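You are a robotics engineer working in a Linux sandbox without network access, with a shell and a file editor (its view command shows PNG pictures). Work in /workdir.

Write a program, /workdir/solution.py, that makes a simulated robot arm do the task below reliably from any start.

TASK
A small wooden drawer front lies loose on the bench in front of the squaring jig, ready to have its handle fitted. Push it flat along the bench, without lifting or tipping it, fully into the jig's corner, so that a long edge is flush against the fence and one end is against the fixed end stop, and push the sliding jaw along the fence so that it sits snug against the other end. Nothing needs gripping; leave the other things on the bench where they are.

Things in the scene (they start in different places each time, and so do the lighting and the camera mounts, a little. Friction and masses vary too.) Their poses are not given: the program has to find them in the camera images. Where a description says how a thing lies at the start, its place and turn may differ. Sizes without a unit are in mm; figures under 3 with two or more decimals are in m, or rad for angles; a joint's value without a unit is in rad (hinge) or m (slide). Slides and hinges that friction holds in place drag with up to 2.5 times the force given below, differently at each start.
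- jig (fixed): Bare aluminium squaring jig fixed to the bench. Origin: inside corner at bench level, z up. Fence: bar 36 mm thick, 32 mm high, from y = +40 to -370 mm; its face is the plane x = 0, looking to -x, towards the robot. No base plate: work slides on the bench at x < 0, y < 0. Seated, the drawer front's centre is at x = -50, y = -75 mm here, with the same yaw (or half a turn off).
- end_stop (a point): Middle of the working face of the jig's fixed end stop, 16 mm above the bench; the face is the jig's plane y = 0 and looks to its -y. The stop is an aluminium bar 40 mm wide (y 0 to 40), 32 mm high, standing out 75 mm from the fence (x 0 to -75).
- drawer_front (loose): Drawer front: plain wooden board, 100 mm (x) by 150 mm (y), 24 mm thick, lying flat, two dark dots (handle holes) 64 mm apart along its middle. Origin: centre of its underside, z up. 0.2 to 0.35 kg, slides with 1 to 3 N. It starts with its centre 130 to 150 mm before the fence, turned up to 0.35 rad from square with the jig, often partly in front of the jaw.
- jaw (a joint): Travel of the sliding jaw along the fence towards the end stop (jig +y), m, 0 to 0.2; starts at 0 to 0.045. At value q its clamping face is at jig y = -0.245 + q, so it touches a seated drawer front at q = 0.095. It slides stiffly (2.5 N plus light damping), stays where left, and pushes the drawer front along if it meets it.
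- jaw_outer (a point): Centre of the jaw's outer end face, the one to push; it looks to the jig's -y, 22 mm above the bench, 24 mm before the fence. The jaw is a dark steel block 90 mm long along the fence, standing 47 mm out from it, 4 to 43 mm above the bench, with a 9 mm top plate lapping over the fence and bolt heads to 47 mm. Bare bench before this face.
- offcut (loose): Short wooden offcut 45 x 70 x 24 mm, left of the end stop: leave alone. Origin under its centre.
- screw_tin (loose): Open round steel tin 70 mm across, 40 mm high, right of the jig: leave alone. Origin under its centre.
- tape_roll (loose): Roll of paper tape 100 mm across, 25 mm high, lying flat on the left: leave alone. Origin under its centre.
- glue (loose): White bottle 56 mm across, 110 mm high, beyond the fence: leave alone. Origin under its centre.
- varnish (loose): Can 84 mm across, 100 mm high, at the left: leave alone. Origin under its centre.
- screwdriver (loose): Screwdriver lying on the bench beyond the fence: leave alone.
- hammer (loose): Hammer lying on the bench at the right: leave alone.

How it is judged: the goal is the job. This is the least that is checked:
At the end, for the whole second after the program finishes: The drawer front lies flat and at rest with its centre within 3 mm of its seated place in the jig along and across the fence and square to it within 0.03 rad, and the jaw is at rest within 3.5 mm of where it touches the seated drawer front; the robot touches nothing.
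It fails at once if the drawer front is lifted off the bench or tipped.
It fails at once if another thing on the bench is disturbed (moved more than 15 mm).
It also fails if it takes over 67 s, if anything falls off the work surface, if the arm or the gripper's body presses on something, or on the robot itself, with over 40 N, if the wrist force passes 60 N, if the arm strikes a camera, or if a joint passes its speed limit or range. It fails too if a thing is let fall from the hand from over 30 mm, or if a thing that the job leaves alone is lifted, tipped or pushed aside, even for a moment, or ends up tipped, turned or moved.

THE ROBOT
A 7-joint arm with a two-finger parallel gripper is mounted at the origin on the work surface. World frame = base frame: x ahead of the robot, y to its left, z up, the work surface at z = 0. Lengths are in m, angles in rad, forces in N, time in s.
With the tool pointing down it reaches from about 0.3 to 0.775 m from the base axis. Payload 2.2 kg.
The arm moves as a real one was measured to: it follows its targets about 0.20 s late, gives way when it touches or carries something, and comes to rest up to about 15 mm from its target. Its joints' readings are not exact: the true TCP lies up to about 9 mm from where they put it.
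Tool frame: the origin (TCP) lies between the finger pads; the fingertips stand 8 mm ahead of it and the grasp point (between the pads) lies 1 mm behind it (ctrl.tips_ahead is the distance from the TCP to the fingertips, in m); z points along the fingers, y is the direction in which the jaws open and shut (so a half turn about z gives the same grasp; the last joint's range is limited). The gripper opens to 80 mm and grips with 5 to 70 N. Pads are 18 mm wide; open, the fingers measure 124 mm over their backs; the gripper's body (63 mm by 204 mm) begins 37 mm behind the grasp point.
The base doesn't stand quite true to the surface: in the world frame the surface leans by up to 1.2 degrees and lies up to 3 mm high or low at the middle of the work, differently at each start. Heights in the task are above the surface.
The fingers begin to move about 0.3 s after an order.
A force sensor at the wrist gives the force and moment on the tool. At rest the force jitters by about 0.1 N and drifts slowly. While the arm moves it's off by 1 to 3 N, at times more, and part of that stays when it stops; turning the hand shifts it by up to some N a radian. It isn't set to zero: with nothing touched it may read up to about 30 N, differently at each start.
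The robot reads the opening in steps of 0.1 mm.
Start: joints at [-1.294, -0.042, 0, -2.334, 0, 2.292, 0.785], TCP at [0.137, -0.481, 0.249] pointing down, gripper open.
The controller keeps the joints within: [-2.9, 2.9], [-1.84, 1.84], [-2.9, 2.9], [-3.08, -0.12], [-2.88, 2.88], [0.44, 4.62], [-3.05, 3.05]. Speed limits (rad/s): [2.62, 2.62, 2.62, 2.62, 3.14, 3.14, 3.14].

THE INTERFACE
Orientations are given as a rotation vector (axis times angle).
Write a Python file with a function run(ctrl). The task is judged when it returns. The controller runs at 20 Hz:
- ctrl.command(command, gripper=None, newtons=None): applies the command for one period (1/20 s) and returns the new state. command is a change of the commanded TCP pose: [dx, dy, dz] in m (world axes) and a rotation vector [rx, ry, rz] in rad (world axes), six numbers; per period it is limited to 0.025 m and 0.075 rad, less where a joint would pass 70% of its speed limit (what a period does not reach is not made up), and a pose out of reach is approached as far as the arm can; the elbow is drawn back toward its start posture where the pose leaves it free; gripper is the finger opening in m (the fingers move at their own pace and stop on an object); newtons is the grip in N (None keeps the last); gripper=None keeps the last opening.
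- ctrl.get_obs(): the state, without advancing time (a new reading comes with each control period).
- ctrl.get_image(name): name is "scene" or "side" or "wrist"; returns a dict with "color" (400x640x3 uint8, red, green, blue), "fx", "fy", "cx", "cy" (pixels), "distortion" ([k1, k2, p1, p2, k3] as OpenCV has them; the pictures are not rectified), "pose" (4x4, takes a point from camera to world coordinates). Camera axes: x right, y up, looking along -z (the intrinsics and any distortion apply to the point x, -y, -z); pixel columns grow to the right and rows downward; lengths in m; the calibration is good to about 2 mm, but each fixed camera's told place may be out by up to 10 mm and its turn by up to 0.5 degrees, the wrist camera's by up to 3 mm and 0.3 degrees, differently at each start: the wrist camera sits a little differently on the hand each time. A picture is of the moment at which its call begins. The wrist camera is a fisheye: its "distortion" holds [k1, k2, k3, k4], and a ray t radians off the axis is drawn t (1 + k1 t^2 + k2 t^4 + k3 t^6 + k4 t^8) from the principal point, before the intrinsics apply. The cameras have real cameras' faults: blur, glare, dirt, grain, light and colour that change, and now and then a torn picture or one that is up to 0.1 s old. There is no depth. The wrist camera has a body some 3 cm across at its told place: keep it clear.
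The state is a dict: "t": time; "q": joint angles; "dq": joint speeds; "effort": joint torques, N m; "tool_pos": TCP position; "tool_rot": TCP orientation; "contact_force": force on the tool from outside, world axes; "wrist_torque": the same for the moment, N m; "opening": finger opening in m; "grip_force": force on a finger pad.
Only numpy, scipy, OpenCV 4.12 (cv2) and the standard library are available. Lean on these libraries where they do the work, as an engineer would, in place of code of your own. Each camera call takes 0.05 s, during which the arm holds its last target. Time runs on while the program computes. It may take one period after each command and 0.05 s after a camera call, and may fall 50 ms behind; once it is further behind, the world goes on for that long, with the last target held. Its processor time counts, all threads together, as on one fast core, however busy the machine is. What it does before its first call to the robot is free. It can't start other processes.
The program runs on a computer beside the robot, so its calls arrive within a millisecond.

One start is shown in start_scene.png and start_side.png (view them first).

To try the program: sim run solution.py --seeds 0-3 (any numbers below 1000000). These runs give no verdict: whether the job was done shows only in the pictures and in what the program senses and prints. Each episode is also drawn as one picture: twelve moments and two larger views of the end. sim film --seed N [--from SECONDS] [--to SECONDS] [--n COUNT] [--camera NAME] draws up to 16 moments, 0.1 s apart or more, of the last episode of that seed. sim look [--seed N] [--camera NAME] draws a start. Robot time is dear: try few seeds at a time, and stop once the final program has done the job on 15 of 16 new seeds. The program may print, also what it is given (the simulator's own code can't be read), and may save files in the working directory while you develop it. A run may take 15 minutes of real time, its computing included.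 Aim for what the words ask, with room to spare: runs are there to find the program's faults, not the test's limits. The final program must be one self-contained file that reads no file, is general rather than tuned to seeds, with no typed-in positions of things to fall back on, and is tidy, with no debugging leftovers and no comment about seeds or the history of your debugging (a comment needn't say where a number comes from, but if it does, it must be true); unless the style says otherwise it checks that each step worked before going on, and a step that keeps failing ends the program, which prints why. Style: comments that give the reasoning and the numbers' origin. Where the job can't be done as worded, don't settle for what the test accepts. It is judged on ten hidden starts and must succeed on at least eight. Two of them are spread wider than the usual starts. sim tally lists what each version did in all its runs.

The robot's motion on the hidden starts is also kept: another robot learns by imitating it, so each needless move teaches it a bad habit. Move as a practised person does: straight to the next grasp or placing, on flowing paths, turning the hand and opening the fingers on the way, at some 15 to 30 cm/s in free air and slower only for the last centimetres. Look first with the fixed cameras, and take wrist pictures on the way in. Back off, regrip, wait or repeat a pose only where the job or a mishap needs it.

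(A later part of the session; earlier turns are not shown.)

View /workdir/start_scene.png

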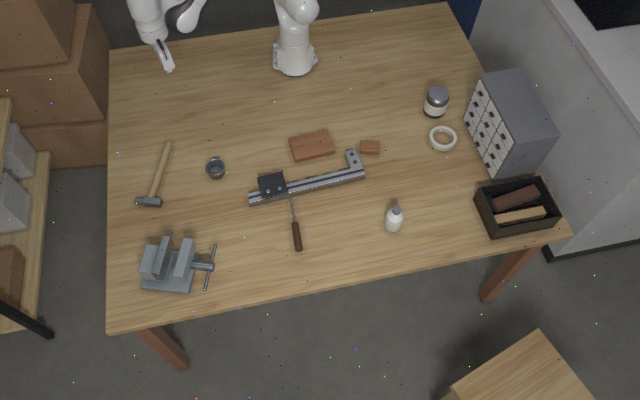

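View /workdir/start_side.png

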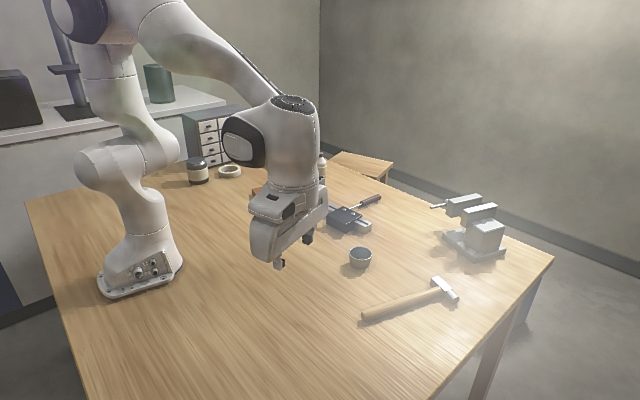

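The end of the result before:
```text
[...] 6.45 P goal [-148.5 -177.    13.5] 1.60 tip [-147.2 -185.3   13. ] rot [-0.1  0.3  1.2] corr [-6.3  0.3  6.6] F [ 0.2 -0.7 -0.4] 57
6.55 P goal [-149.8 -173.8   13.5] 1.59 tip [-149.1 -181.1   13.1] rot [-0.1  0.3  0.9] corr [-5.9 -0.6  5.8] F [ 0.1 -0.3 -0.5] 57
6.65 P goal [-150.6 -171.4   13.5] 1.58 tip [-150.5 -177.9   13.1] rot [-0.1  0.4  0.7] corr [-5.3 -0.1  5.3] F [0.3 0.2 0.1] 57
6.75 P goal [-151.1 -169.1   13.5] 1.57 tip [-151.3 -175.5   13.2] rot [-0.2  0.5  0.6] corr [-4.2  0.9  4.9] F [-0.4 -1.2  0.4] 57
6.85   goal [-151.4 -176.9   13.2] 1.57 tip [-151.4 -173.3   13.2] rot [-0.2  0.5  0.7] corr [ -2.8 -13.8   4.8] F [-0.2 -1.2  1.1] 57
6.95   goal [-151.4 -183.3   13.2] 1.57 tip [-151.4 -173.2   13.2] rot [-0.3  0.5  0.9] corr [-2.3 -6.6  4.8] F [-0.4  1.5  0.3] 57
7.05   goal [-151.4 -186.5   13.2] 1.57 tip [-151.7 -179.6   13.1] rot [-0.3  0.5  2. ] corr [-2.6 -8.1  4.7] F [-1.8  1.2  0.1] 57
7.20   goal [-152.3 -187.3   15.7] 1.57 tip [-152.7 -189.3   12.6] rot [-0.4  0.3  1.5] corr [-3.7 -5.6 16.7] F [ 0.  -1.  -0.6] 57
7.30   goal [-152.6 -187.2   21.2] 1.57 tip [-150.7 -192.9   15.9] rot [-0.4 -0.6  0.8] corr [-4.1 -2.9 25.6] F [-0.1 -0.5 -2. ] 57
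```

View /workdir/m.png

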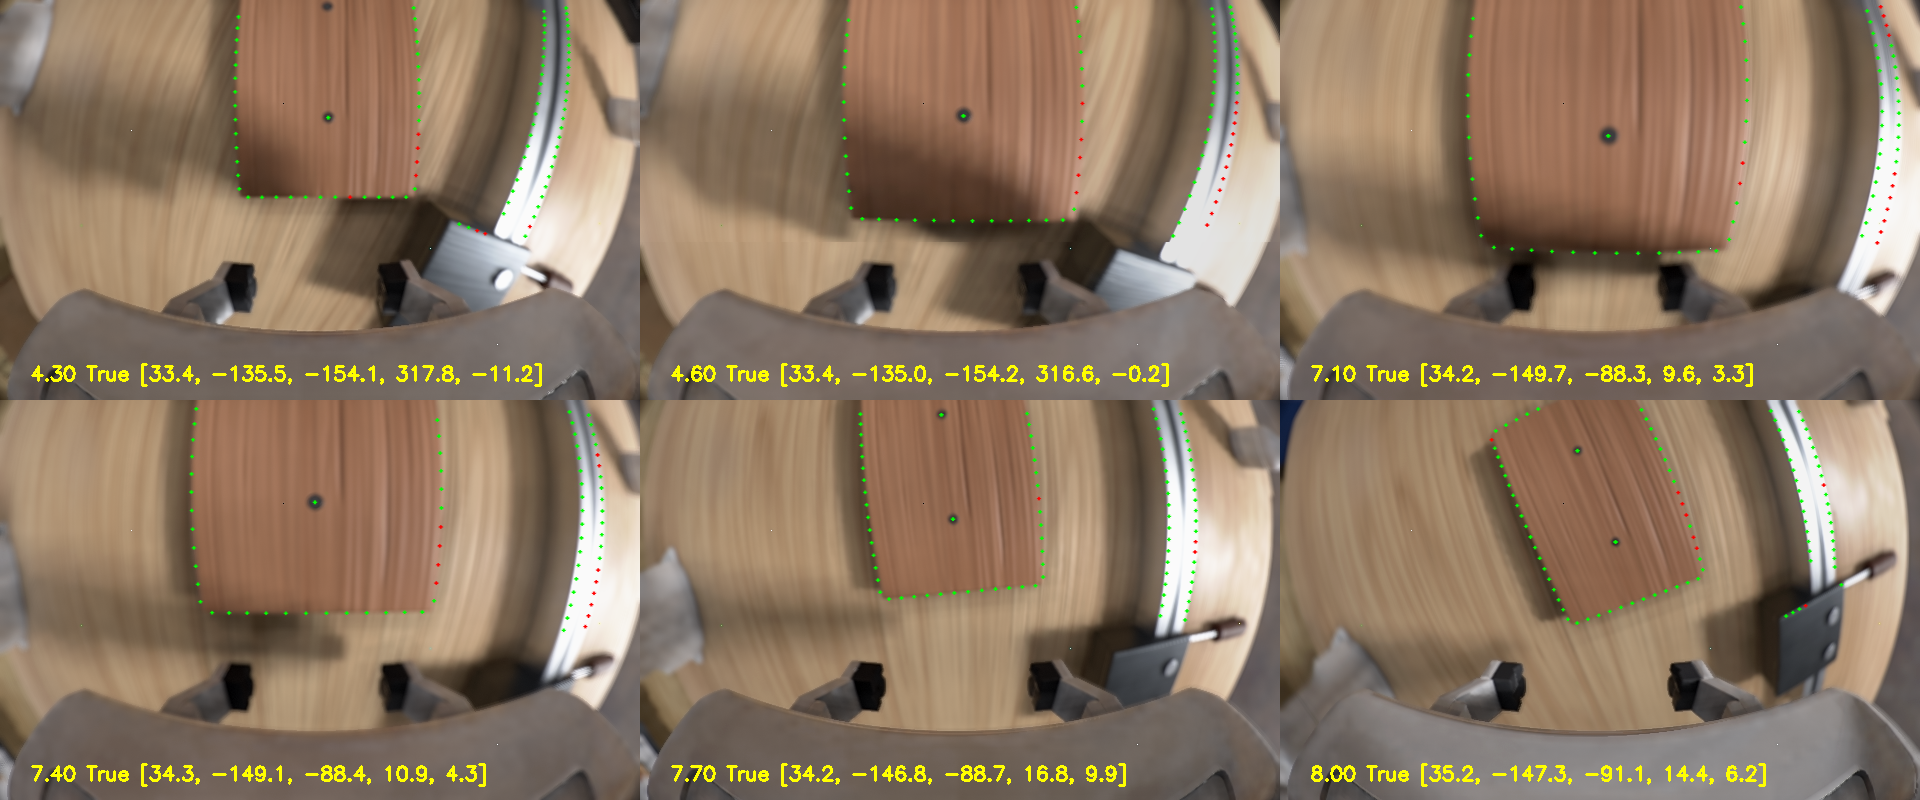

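```bash
cd /workdir && cat solution.py
```

```bash
cd /workdir && sim tally | tail -40; awk 'length>120' solution.py
```

```text
"""Seat a drawer front in a squaring jig and close the jig's sliding jaw, by pushing alone.

1. The scene camera finds jig, jaw and board to a centimetre or two. Wrist pictures taken
   on the way to each push refine that, the bench's height included, and check the last push.
2. If the board is not yet before the gap between jaw and end stop, both open fingers push
   its end along the fence. Two contacts steer a board where one would spin it.
3. Both fingers push its long edge, slightly aslant, into the corner until the fence is felt.
4. The closed fingers push the jaw until the board is felt; the hand lifts clear and looks.
"""
from collections import Counter

import cv2
import numpy as np
from scipy.integrate import cumulative_trapezoid
from scipy.interpolate import BSpline
from scipy.ndimage import gaussian_filter1d
from scipy.spatial.transform import Rotation

cv2.setNumThreads(1)  # the time of all threads is charged, so more of them gain nothing

# ---- Dimensions from the task sheet, in m; boxes are (low corner, high corner) ----
HALF_W, HALF_L, BOARD_H = 0.050, 0.075, 0.024
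# Measured against the two dots in wrist pictures, the board's outline lies about 2.5 mm
# below its top.
BOARD = np.array([[-HALF_W, -HALF_L, 0.0], [HALF_W, HALF_L, BOARD_H - 0.0025]])
DOTS = np.array([[0.0, -0.032, BOARD_H], [0.0, 0.032, BOARD_H]])
FENCE = np.array([[0.0, -0.370, 0.0], [0.036, 0.040, 0.032]])
STOP = np.array([[-0.075, 0.0, 0.0], [0.0, 0.040, 0.032]])
# At travel 0. In pictures its top plate ends just beyond the fence.
JAW = np.array([[-0.047, -0.335, 0.004], [0.038, -0.245, 0.043]])
JAW_SNUG = 0.095
# In the tool frame: the gripper's body is 63 x 204 mm and begins 38 mm behind the TCP.
HAND = np.array([[-0.032, -0.102, -0.110], [0.032, 0.102, -0.038]])
FINGER_HALF_WIDTH = 0.009  # the pads are 18 mm wide
FINGER_THICKNESS = 0.022   # (124 mm over the backs - 80 mm opening) / 2

# ---- The estimated state ----
# The jig's pose in the world as the arm's own readings have it (so it absorbs their
# error), the jaw's travel, and the board's pose in the jig frame. Three more entries
# belong to one picture: its age, and the pixels by which glare swells metal and board.
X, Y, Z, YAW, PITCH, ROLL, Q, BX, BY, BYAW, AGE, METAL_SWELL, BOARD_SWELL = range(13)
BOARD_POSE = slice(BX, BYAW + 1)


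class Failure(Exception):
    """A step cannot be done; the message says why."""


class Bump(Failure):
    """The hand met something where it should have been in free air."""


def turn(angle):
    """Rotation matrix about z."""
    c, s = np.cos(angle), np.sin(angle)
    return np.array([[c, -s, 0.0], [s, c, 0.0], [0.0, 0.0, 1.0]])


def frames(state):
    """World (rotation, origin) of the jig, the jaw and the board."""
    rot, origin = Rotation.from_euler("ZYX", state[YAW:ROLL + 1]).as_matrix(), state[:3]
    return {"jig": (rot, origin),
            "jaw": (rot, origin + rot[:, 1] * state[Q]),
            "board": (rot @ turn(state[BYAW]), origin + rot[:, :2] @ state[BX:BY + 1])}


def outline(box):
    """The corners of a box's top face, anticlockwise."""
    (x0, y0, _), (x1, y1, z) = box
    return np.array([[x0, y0, z], [x1, y0, z], [x1, y1, z], [x0, y1, z]])


# ======================================================================================
# Seeing
# ======================================================================================

def project(picture, points, fisheye):
    """Pixels of world points, and which of them are in the picture."""
    pose = picture["pose"]
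    local = (points.reshape(-1, 3) - pose[:3, 3]) @ pose[:3, :3] * [1, -1, -1]
    ahead = local[:, 2] > 0.01
    local[~ahead, 2] = 0.01
    matrix = np.array([[picture["fx"], 0, picture["cx"]], [0, picture["fy"], picture["cy"]], [0, 0, 1]])
    lens = np.asarray(picture["distortion"], float)
    if fisheye:
        pixels = cv2.fisheye.distortPoints((local[:, :2] / local[:, 2:])[None], matrix, lens[:4])
    else:
        pixels = cv2.projectPoints(local, np.zeros(3), np.zeros(3), matrix, lens)[0]
    pixels = pixels.reshape(-1, 2)
    size = np.array(picture["color"].shape[1::-1])
    inside = ahead & np.all((pixels > 6) & (pixels < size - 7), axis=1)
    return pixels.reshape(*points.shape[:-1], 2), inside.reshape(points.shape[:-1])


def colour_cues(rgb):
    """(metal, board) cues. Ratios of colours hardly change in a shadow: the metal's top
    faces are bluer than any wood, and the board is redder than the bench."""
    red, green, blue = np.moveaxis(np.log(rgb.astype(np.float32) + 6), -1, 0)  # +6 tames noise in the dark
    return blue - red, red - green


def top_view(picture, origin, yaw, xs, ys, z):
    """A fixed camera's colour cues on the level grid xs by ys of a frame, at height z,
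    each taken relative to the bench (the median), which cancels the light's colour."""
    nodes = 41  # only a coarse grid is projected; the map between its nodes is smooth
    gx, gy = np.meshgrid(np.linspace(xs[0], xs[-1], nodes), np.linspace(ys[0], ys[-1], nodes), indexing="ij")
    points = np.stack([gx, gy, np.full_like(gx, z)], -1) @ turn(yaw).T + origin
    coarse = project(picture, points, fisheye=False)[0].astype(np.float32)
    cols, rows = np.meshgrid(np.linspace(0, nodes - 1, len(ys), dtype=np.float32),
                             np.linspace(0, nodes - 1, len(xs), dtype=np.float32))
    pixels = cv2.remap(coarse, cols, rows, cv2.INTER_LINEAR, borderMode=cv2.BORDER_REPLICATE)
    rgb = cv2.remap(picture["color"], pixels, None, cv2.INTER_LINEAR, borderMode=cv2.BORDER_REPLICATE)
    return [cue - np.median(cue) for cue in colour_cues(rgb)]


def match_shape(cue, xs, ys, boxes, yaws):
    """Best (contrast, x, y, yaw) of a shape on a top view. The contrast is the cue's mean
    on the shape less its mean on a 20 mm rim, so that other things nearby do not count."""
    cell, rim, best = xs[1] - xs[0], 0.02, (-np.inf, 0.0, 0.0, 0.0)
    for yaw in yaws:
        polygons = [(outline(box) @ turn(yaw).T)[:, :2] for box in boxes]
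        low, high = np.vstack(polygons).min(0) - rim, np.vstack(polygons).max(0) + rim
        shape = np.zeros(np.ceil((high - low) / cell).astype(int), np.uint8)
        for polygon in polygons:
            cv2.fillConvexPoly(shape, np.round((polygon - low)[:, ::-1] / cell * 16).astype(np.int32), 1, shift=4)
        reach = 2 * round(rim / cell) - 1
        around = cv2.dilate(shape, np.ones((reach, reach), np.uint8)) - shape
        weights = (shape / shape.sum() - around / around.sum()).astype(np.float32)
        _, contrast, _, (col, row) = cv2.minMaxLoc(cv2.matchTemplate(cue, weights, cv2.TM_CCORR))
        best = max(best, (contrast, xs[row] - low[0], ys[col] - low[1], yaw))
    return best


def survey(picture):
    """First estimate of the state from a scene picture, or None if the things do not show."""
    # The jig: an L of metal anywhere in the arm's reach, its fence facing the robot. First
    # on a 4 mm grid (about a pixel), then finer round the best place. Cues are clipped so
    # that glints and white things do not outweigh the shape.
    origin, yaw = np.zeros(3), 0.0
    for xs, ys, yaws in ((np.arange(0.30, 0.90, 0.004), np.arange(-0.50, 0.55, 0.004), np.arange(-0.6, 0.61, 0.05)),
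                         (np.arange(-0.13, 0.10, 0.002), np.arange(-0.43, 0.10, 0.002), np.arange(-0.05, 0.051, 0.01))):
        metal, _ = top_view(picture, origin, yaw, xs, ys, FENCE[1, 2])
        jig_contrast, x, y, more = match_shape(np.clip(metal, 0, 0.3), xs, ys, [FENCE, STOP], yaws)
        origin, yaw = origin + turn(yaw) @ [x, y, 0.0], yaw + more

    # The jaw: the 90 mm along the fence where most metal stands out before it.
    xs, ys = np.arange(-0.040, -0.010, 0.002), np.arange(-0.37, -0.10, 0.001)
    metal, _ = top_view(picture, origin, yaw, xs, ys, JAW[1, 2])
    travel = ys[np.argmax(np.convolve(metal.mean(0), np.ones(90), "valid"))] - JAW[0, 1]

    # The board: a red patch before the fence. The patch includes the side faces that the
    # camera sees, so it is centred at half the board's height.
    xs, ys = np.arange(-0.30, 0.02, 0.002), np.arange(-0.38, 0.06, 0.002)
    metal, red = top_view(picture, origin, yaw, xs, ys, BOARD_H / 2)
    board_contrast, *board = match_shape(np.clip(red, -0.05, 0.2) * (metal < 0.12), xs, ys, [BOARD],
                                         np.arange(-0.7, 0.71, 0.035))
    # Under half the weakest contrasts that hazy trial pictures gave.
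    if jig_contrast < 0.04 or board_contrast < 0.008:
        return None
    # In an over-exposed picture the board's shadow is red too and drags the match towards
    # the robot. The sheet has the centre 130 to 150 mm before the fence; 5 mm more is allowed.
    board[0] = np.clip(board[0], -0.155, -0.125)
    return np.array([*origin, yaw, 0.0, 0.0, travel, *board, 0.0, 0.0, 0.0])


def hits(box, frame, pad, eye, points):
    """Which sight lines from the eye through the points meet the padded box (slab test)."""
    rot, origin = frame
    start, rays = (eye - origin) @ rot, (points - eye) @ rot
    with np.errstate(divide="ignore", invalid="ignore"):
        a, b = (box[0] - pad - start) / rays, (box[1] + pad - start) / rays
    return np.maximum(a, b).min(1) > np.maximum(np.minimum(a, b).max(1), 0)


EDGE_PITCH = 0.008  # spacing of the points at which an edge is measured


def edge_points(box, eye):
    """Rows (point, outward direction, edge direction) along a box's outline as seen from
    the eye, all in the box's own frame."""
    corners, rows = outline(box), []
    for a, b in zip(corners, np.roll(corners, -1, axis=0)):
        length = np.linalg.norm(b - a)
        along = (b - a) / length
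        out = np.array([along[1], -along[0], 0.0])
        if box is JAW and out[0] != 0:  # only its two ends tell the jaw's travel
            continue
        points = a + np.outer(np.linspace(0.005, length - 0.005, round(length / EDGE_PITCH)), along)
        # The metal's sides mirror the bench, so its outline is that of its top. The
        # board's sides are red too: where one is seen, the outline is its foot.
        if box is BOARD and (eye - a) @ out > 0:
            points[:, 2] = 0
        rows.append(np.hstack([points, np.tile([*out, *along], (len(points), 1))]))
    return np.vstack(rows)


def visible_marks(state, eye, obs):
    """What shows clearly from the eye, as a list of (kind, part, rows like edge_points').
    A dot is measured in two directions, so it has two rows."""
    world = frames(state)
    tool = (Rotation.from_rotvec(obs["tool_rot"]).as_matrix(), obs["tool_pos"])
    gap = obs["opening"] / 2
    finger = np.array([[-FINGER_HALF_WIDTH, gap, HAND[1, 2]], [FINGER_HALF_WIDTH, gap + FINGER_THICKNESS, 0.008]])
    gripper = [HAND, finger, np.sort(finger * [1, -1, 1], axis=0)]
    metal = [("jig", FENCE), ("jig", STOP), ("jaw", JAW)]
    found = []
    for part, box in metal + [("board", BOARD), ("board", DOTS)]:
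        rot, origin = world[part]
        if box is DOTS:
            rows = np.array([[*dot, *axes] for dot in DOTS for axes in ([1, 0, 0, 0, 1, 0], [0, 1, 0, 1, 0, 0])])
        else:
            rows = edge_points(box, (eye - origin) @ rot)
        points = rows[:, :3] @ rot.T + origin
        clear = np.ones(len(points), bool)
        for other_part, other in metal:  # other metal, before or behind an edge, confuses it
            if other is not box:
                # Nothing stands above the jaw, so only the top faces behind it matter.
                confusing = outline(other)[[0, 2]] if box is JAW else other
                clear &= ~hits(confusing, world[other_part], 0.004, eye, points)
        for piece in gripper:
            clear &= ~hits(piece, tool, 0.004, eye, points)
        if box is DOTS or clear.sum() >= 4:  # a stray point or two cannot outvote a false edge
            found.append(("dot" if box is DOTS else part, part, rows[clear]))
    return found


def find_dot(image, pixel, axes):
    """The pixel of the dark dot within 16 mm of `pixel`, or None. `axes` are the pixel
    steps per metre along the board's two axes; the board is redrawn flat with them."""
    grid = np.arange(-0.024, 0.0241, 0.0005)
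    patch = pixel + grid[:, None, None] * axes[0] + grid[None, :, None] * axes[1]
    red = cv2.remap(image, patch.astype(np.float32), None, cv2.INTER_LINEAR, borderMode=cv2.BORDER_REPLICATE)[..., 0]
    level = cv2.GaussianBlur(np.log(red.astype(np.float32) + 6), (0, 0), 3)
    # A dot (about 6 mm across) is darker than the wood 6 mm away on every side; grain and
    # shadows' edges are not.
    ring = np.round(12 * np.array([turn(a)[:2, 0] for a in np.arange(8) * np.pi / 4])).astype(int)
    depth = (np.min([np.roll(level, shift, axis=(0, 1)) for shift in ring], axis=0) - level)[16:-16, 16:-16]
    if depth.max() < 0.15:
        return None
    _, labels = cv2.connectedComponents((depth > 0.5 * depth.max()).astype(np.uint8))
    return patch[16:-16, 16:-16][labels == labels.flat[depth.argmax()]].mean(0)


def find_edges(image, pixels, normal, on_board, reach, spread=None):
    """Offset of the seen edge from each pixel along its outward normal, and whether it is
    a clear one. With `spread`, the expected size of the offset, the search is a coarse one."""
    margin = 4
    steps = np.arange(-reach - margin, reach + margin + 1)
    line = pixels[:, None] + steps[:, None] * normal[:, None]
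    tangent = (normal[:, ::-1] * [1, -1])[:, None]
    rgb = np.mean([cv2.remap(image, (line + side * tangent).astype(np.float32), None, cv2.INTER_LINEAR,
                             borderMode=cv2.BORDER_REPLICATE) for side in (-3, -1.5, 0, 1.5, 3)], axis=0)
    metal, red = colour_cues(rgb)
    # Going outward the cue drops, the board's by about a third as much as the metal's.
    cue = np.where(on_board[:, None], 3 * red, metal)
    drop = np.maximum(-gaussian_filter1d(cue, 1.5, axis=1, order=1, mode="nearest"), 0)
    if spread is not None:
        # Of two good edges take the nearer rather than the stronger.
        score = (np.minimum(drop, 0.08) + 0.1 * drop) * np.exp(-0.5 * (steps / (2.5 * spread[:, None])) ** 2)
    else:
        # Blur drags a colour ratio's edge towards the darker side, so the fine search
        # places it by the colour's own gradient.
        score = np.linalg.norm(gaussian_filter1d(rgb, 1.0, axis=1, order=1, mode="nearest"), axis=2) * np.sqrt(drop)
    best = margin + np.argmax(score[:, margin:-margin], axis=1)
    rows = np.arange(len(pixels))
    before, peak, after = (score[rows, best + k] for k in (-1, 0, 1))
    fraction = np.clip(0.5 * (before - after) / np.minimum(before - 2 * peak + after, -1e-9), -0.5, 0.5)
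    return steps[best] + fraction, (drop[rows, best] > 0.015) & (peak >= np.maximum(before, after))


class Estimate:
    """The state and its covariance, kept up to date from wrist pictures by an iterated
    Kalman update on the distances between drawn and seen edges and dots."""

    def __init__(self, state):
        self.state = state
        self.seen = Counter()  # how many pictures have lately confirmed each part
< truncated lines 278-566 >
... rad off the edge's normal that it is pushed at most; needs a friction of 0.37
OVERTRAVEL = 0.05     # how far the target may run past a hard stop; the arm gives about 2 mm a newton
# The jaw is pushed with the back of a closed finger, so the hand need not turn again. The
# fingers widen above their tips, so these are held high, against the jaw's top 16 mm.
JAW_OPENING, JAW_HEIGHT = 0.003, 0.027
JAW_REACH = 0.015     # from between the fingertips to where that finger touches, found by touch
JAW_STANDOFF = 0.018  # more than for the board, since the hand comes down from over the jaw
ALONG, ACROSS = np.pi / 2, 0.0  # the directions of a push: along the fence, and towards it


def behind(board, side, gap=0.0, left=0.0):
    """Hand pose with both fingers `gap` behind the board, to push it ALONG or ACROSS; the
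    hand is `left` of the board's centre line."""
    x, y, yaw = board
    back = (HALF_L if side == ALONG else HALF_W) + FINGER_HALF_WIDTH + gap
    return np.r_[[x, y, PUSH_HEIGHT] + turn(yaw + side) @ [-back, left, 0.0], yaw + side]


def room_beside_jaw(board):
    """Behind the board's end: how far from its centre line the pad of the finger nearer
    the fence may be, so that the finger's back stays 10 mm clear of the jaw."""
    x, _, _, _ = behind(board, ALONG, STANDOFF + FINGER_HALF_WIDTH)
    return (JAW[0, 0] - 0.010 - x) / np.cos(board[2]) - FINGER_THICKNESS


def behind_jaw(travel):
    """Hand pose against the jaw's outer face, 18 mm clear of the fence."""
    return np.array([-0.027, JAW[0, 1] + travel - JAW_REACH, JAW_HEIGHT, 0.0])


def raised(pose, z):
    return np.array([pose[0], pose[1], z, pose[3]])


def half_span(yaw):
    """Half of the room that the turned board takes along the fence."""
    return HALF_L * np.cos(yaw) + HALF_W * np.abs(np.sin(yaw))


def corner_x(x, yaw):
    """How far towards the fence the board's corner that must pass the stop's tip has come."""
    return x + HALF_W * np.cos(yaw) - HALF_L * np.maximum(np.sin(yaw), 0)


def squaring(yaw, run, radius):
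    """The board's yaw along a push that turns it square with the jig."""
    return np.sign(yaw) * np.maximum(abs(yaw) - run / radius, 0)


def track_along(board):
    """Board poses, each 2 mm, of a push along the fence. It is steered like a cart."""
    run = np.arange(0, 0.30, 0.002)
    yaw = squaring(board[2], run, TURN_RADIUS)
    shift = cumulative_trapezoid([-np.sin(yaw), np.cos(yaw)], run, initial=0)
    return np.column_stack([shift.T + board[:2], yaw])


def track_across(board):
    """Board poses, each 2 mm, of the push into the corner: squared on the way, clear of the
    stop until past its tip, then bearing towards it, with 5 mm extra to be sure to touch."""
    pitch, distance = 0.002, max(-HALF_W - board[0], 0.002)
    run = np.arange(0, distance + OVERTRAVEL, pitch)
    xs, yaws = board[0] + run, squaring(board[2], run, min(TURN_RADIUS, distance / (abs(board[2]) + 1e-9)))
    wanted = -half_span(yaws) - np.interp(corner_x(xs, yaws), [PAST_TIP, 0.0], [STOP_GAP, -0.005])
    ys = [board[1]]
    for x, y, yaw in zip(xs[1:], wanted[1:], yaws[1:]):
        sideways = np.clip(y - ys[-1], pitch * np.tan(yaw - SLANT), pitch * np.tan(yaw + SLANT))
        ys.append(ys[-1] + sideways * (x <= -HALF_W))
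    return np.column_stack([xs, ys, yaws])


def way_in(state):
    """For the push into the corner: (least room to the jaw, least room at the stop's tip,
    distance from the stop that would remain)."""
    track = track_across(state[BOARD_POSE])
    corners = outline(BOARD)
    rim = np.linspace(corners, np.roll(corners, 1, axis=0), 40).reshape(-1, 3)
    x, y, _ = np.moveaxis([rim @ turn(yaw).T + [bx, by, 0] for bx, by, yaw in track], -1, 0)
    to_jaw = y[x > JAW[0, 0] - 0.003].min(initial=0.0) - (JAW[1, 1] + state[Q])
    entering = corner_x(track[:, :1], track[:, 2:]) < PAST_TIP
    to_stop = -y[entering & (x > STOP[0, 0] - 0.003)].max(initial=-np.inf)
    return to_jaw, to_stop, -HALF_L - track[-1, 1]


class Job:
    def __init__(self, ctrl):
        for _ in range(5):  # a picture may be spoilt
            state = survey(ctrl.get_image("scene"))
            if state is not None:
                break
        else:
            raise Failure("the scene camera does not show the jig and the drawer front")
        self.estimate = Estimate(state)
        self.arm = Arm(ctrl, self.estimate)

    def confirmed(self, parts):
        """Whether two pictures since the last push have shown each of the parts."""
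        return all(self.estimate.seen[part] >= 2 for part in parts)

    def look_again(self, pose, parts):
        """The pictures on the way did not confirm the parts: search more widely from the pose."""
        self.arm.travel(lambda: [pose])
        for place, angle in ((0.008, 0.06), (0.015, 0.15), (0.025, 0.25)):
            self.estimate.doubt(place, angle)
            if self.arm.hold(lambda: pose, lambda: self.confirmed(parts), 1.5):
                return
        raise Failure("the wrist camera does not find the " + " and ".join(parts))

    def lift_off(self):
        """Waypoints that take the fingers straight up if they are down among the things."""
        start = self.arm.to_jig(self.arm.goal)
        return [raised(start, 0.05), raised(start, CROSS_HEIGHT)] if start[2] < 0.06 else []

    def approach(self, target, opening, parts):
        """In one arch, leave the last contact and come down at target(). The fingers do not
        go below 50 mm before the wrist camera has confirmed the parts."""
        arm = self.arm
        arm.opening = opening
        # The first flight stays high until it is nearly there, over the tin and with a wide view.
        before = self.lift_off()
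        cruise = lambda: before or [raised(target(), 0.17) - [0.03, 0.06, 0, 0]]
        descent = lambda: [raised(target(), CROSS_HEIGHT), raised(target(), 0.05), target()]
        low = lambda: arm.rate[2] < 0 and arm.to_jig(arm.goal)[2] < 0.05
        if not arm.travel(lambda: cruise() + descent(), go_on=lambda: self.confirmed(parts) or not low()):
            self.look_again(raised(target(), 0.13), parts)
            arm.travel(descent)
        # Usually the fingers are already this close, and the push follows without a pause.
        if not arm.hold(target, lambda: np.linalg.norm((arm.here() - target())[:3]) < 0.005, 2.0):
            raise Failure("the fingers do not reach their place behind the " + parts[0])

    def push(self, path, side, home, limit, press=None, drag=0.0):
        """Push along the path until the fingertips' coordinate in that direction is `home` or,
        with `press`, until about there the force has risen by that much over the sliding force,
        which is taken as `drag` at least. Gives up at `limit` newtons. Returns whether it got
        home, and the pose at the end."""
        arm, heading = self.arm, turn(side)[:, 0]
        direction = frames(arm.steady)["jig"][0] @ heading
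        route = np.vstack([arm.goal, arm.to_world(path)])
        zero, sliding, pressed, done = arm.obs["contact_force"], [0.0], 0, False
        to_go = lambda: home - arm.here()[:3] @ heading
        # Slow down 14 mm early, which is about how far the hand runs behind its goal.
        speed = lambda: min(PUSH_SPEED, slowing(to_go() - 0.014))
        for _ in arm.follow(lambda: route, speed, yielding=direction):
            force = (zero - arm.obs["contact_force"]) @ direction
            if press is None:
                done = to_go() < 0.004  # it runs on about that far while stopping
            elif to_go() > 0.007:       # further off than the estimate can be wrong
                sliding.append(force)
            else:
                # Two readings in a row, so that the knock of first contact does not count.
                pressed = pressed + 1 if force > max(np.median(sliding[-8:]), drag) + press else 0
                done = pressed >= 2
            if done or force > limit:
                break

        # Draw back level before anything else: fingers that rose while pressing would lift the board.
        arm.halt()
        end = arm.here()
        clear = end - STANDOFF * np.r_[heading, 0.0]
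        if not arm.hold(lambda: clear, lambda: (end - arm.here())[:3] @ heading > 0.004, 2.0, watch=False):
            raise Failure("the fingers do not come free after a push")
        self.estimate.seen.clear()
        return done, end

    def line_up(self):
        """Push the board's end until it lies before the gap between jaw and stop."""
        arm = self.arm
        # A board turned anticlockwise has its end close to the jaw. It is the finger further
        # from the fence that turns such a board square, so that one keeps its place and the other
        # comes in, 5 mm more than the survey asks but never past the centre line.
        opening = SPREAD / 2 + np.clip(room_beside_jaw(arm.steady[BOARD_POSE]) - 0.005, 0.004, SPREAD / 2)

        def left():
            """If the wrist pictures show less room, move over, while 7 mm of the far finger bear."""
            needed = opening / 2 - room_beside_jaw(arm.steady[BOARD_POSE])
            return np.clip(needed, (SPREAD - opening) / 2, HALF_W - 0.007 - opening / 2)

        self.approach(lambda: behind(arm.steady[BOARD_POSE], ALONG, STANDOFF, left()), opening, ["board", "jig"])
        track = track_along(arm.steady[BOARD_POSE])
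        last = np.searchsorted(track[:, 1] + half_span(track[:, 2]), -STOP_GAP)
        path = np.array([behind(pose, ALONG, left=left()) for pose in track[:last + 20]])
        # The board slides with 3 N at most and the sensor errs by 3 N, so 12 N is an obstacle.
        done, _ = self.push(path, ALONG, path[last, 1], limit=12)
        if not done:
            raise Failure("the drawer front jammed on its way along the fence")
        self.estimate.restart(BOARD_POSE, track[last], [0.006, 0.004, 0.06])

    def seat(self):
        """Push the board into the corner; True if the fence was felt. It is not pushed if,
        seen from close by, the jaw is in its way."""
        arm = self.arm
        self.approach(lambda: behind(arm.steady[BOARD_POSE], ACROSS, STANDOFF), SPREAD, ["board", "jig"])
        to_jaw, to_stop, _ = way_in(arm.steady)
        if to_stop < 0:
            raise Failure("the drawer front lies in front of the end stop's tip")
        if to_jaw < 0.002 and arm.steady[BX] < JAW[0, 0] - HALF_W:
            return False
        track = track_across(arm.steady[BOARD_POSE])
        path = np.array([behind(pose, ACROSS) for pose in track])
        # It slides with 3 N at most; 4 N more is the fence, and too little to bend the arm much.
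        done, end = self.push(path, ACROSS, -2 * HALF_W - FINGER_HALF_WIDTH, limit=14, press=4)
        board = np.minimum([end[0] + FINGER_HALF_WIDTH + HALF_W, end[1]], [-HALF_W, -HALF_L])
        self.estimate.restart(BOARD_POSE, [*board, 0.0], [0.004, 0.005, 0.03])
        return done

    def close_jaw(self):
        """Push the jaw home; True if the stop was felt there. It is left open if the pictures
        on the way show the board off the fence."""
        arm = self.arm
        self.approach(lambda: behind_jaw(arm.steady[Q] - JAW_STANDOFF), JAW_OPENING, ["jaw", "board"])
        if not self.on_fence():
            return False
        path = np.linspace(behind_jaw(arm.steady[Q]), behind_jaw(JAW_SNUG + OVERTRAVEL), 40)
        # The jaw drags with up to 6.3 N. The 6 N on top are twice what the board slides with,
        # so a board short of the stop is carried on to it.
        done, end = self.push(path, ALONG, behind_jaw(JAW_SNUG)[1], limit=22, press=6, drag=6.3)
        self.estimate.restart(Q, min(end[1] - behind_jaw(0.0)[1], JAW_SNUG), 0.005)
        self.estimate.restart(BOARD_POSE, [-HALF_W, -HALF_L, 0.0], [0.004, 0.005, 0.03])
        self.withdraw()
        return done

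    def withdraw(self):
        """Lift clear, to where the camera has jaw, board and stop in view."""
        arm, parts = self.arm, ["jig", "board", "jaw"]
        view, up = np.array([-0.06, -0.19, 0.11, 0.0]), self.lift_off()
        arm.travel(lambda: up + [view])
        arrived = lambda: np.linalg.norm(arm.rate[:3]) < 0.01
        if not arm.hold(lambda: view, lambda: arrived() and self.confirmed(parts), 1.5):
            self.look_again(view, parts)

    def misfit(self):
        """As seen, how far from home: (board across, board along, board's yaw, jaw). A board and
        jaw pressed home show about 2 mm further along the fence than they can be; that is taken off."""
        x, y, yaw = self.estimate.state[BOARD_POSE]
        return x + HALF_W, y + HALF_L - 0.002, yaw, self.estimate.state[Q] - JAW_SNUG - 0.002

    # The tolerances lie between the pictures' scatter and the job's 3 mm, 0.03 rad and 3.5 mm.
    def on_fence(self):
        across, _, yaw, _ = self.misfit()
        return across > -0.0025 and abs(yaw) < 0.027

    def clamped(self):
        _, along, _, jaw = self.misfit()
        return along > -0.0025 and jaw > -0.003

    def needs_lining_up(self):
        """Whether the board is still outside the gap and one push would not take it into the corner."""
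        state = self.estimate.state
        to_jaw, _, short = way_in(state)
        return state[BX] < JAW[0, 0] - HALF_W and (to_jaw < 0.010 or short > 0)

    def one_pass(self):
        """Do the steps that are still needed; True if the job is then felt and seen to be done."""
        if not self.on_fence():
            if self.needs_lining_up():
                self.line_up()
            if not self.seat():
                return False
        return self.close_jaw() and self.on_fence() and self.clamped()

    def run(self):
        """One pass normally does it. After a mishap the next pass lifts off and looks afresh."""
        for _ in range(3):  # a pass takes under 20 s of the 67 allowed
            try:
                if self.one_pass():
                    return
                trouble = "the drawer front is not seated and clamped"
            except Bump as bump:
                trouble = str(bump)
                self.arm.halt()
                self.estimate.seen.clear()
                self.estimate.doubt(0.007, 0.05)
            print("Pass not completed:", trouble)
        raise Failure("three passes failed; in the last, " + trouble)


def run(ctrl):
    job = None
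    try:
        job = Job(ctrl)
        job.run()
    except Failure as reason:
        print("Stopped:", reason)
        if job is not None:  # do not leave the hand pressing on whatever stopped it
            job.arm.halt()
            for _ in range(10):
                job.arm.step(job.arm.goal)
        return
    across, along, yaw, jaw = job.misfit()
    print(f"Seated and clamped. As seen, the drawer front is {1000 * across:+.1f} mm across, {1000 * along:+.1f} mm "
          f"along and {yaw:+.3f} rad from its place, and the jaw {1000 * jaw:+.1f} mm from snug.")
```

```text
versions 1-3: 9 runs
version 4, dev.py: 1 runs, on seeds 2; peak wrist force 18 N, highest fall 0 mm, largest shift of a thing to be left alone 0 mm
version 5, probe2.py: 1 runs, on seeds 3; peak wrist force 2 N, highest fall 0 mm, largest shift of a thing to be left alone 0 mm
version 6, dev.py: 1 runs, on seeds 2; peak wrist force 17 N, highest fall 0 mm, largest shift of a thing to be left alone 0 mm
version 7, dev.py: 3 runs, on seeds 2-4; peak wrist force 2 N, highest fall 0 mm, largest shift of a thing to be left alone 0 mm
version 8, dev.py: 3 runs, on seeds 2-4; peak wrist force 13 N, highest fall 0 mm, largest shift of a thing to be left alone 0 mm
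version 9, dev.py: 6 runs, on seeds 3-8; peak wrist force 14 N, highest fall 0 mm, largest shift of a thing to be left alone 0 mm
version 10, dev.py: 6 runs, on seeds 118,123,128,131,143,146; peak wrist force 14 N, highest fall 0 mm, largest shift of a thing to be left alone 0 mm
version 11, fault.py: 1 runs, on seeds 9; peak wrist force 10 N, highest fall 0 mm, largest shift of a thing to be left alone 0 mm
version 12, dev.py: 2 runs, on seeds 102,129; peak wrist force 15 N, highest fall 0 mm, largest shift of a thing to be left alone 0 mm
version 13, solution.py: 8 runs, on seeds 1000-1007; peak wrist force 20 N, highest fall 0 mm, largest shift of a thing to be left alone 0 mm
version 14, dev.py: 1 runs, on seeds 1003; peak wrist force 20 N, highest fall 0 mm, largest shift of a thing to be left alone 0 mm
version 15, dev.py: 1 runs, on seeds 1003; peak wrist force 14 N, highest fall 0 mm, largest shift of a thing to be left alone 0 mm
The program as it stands hasn't run.
```

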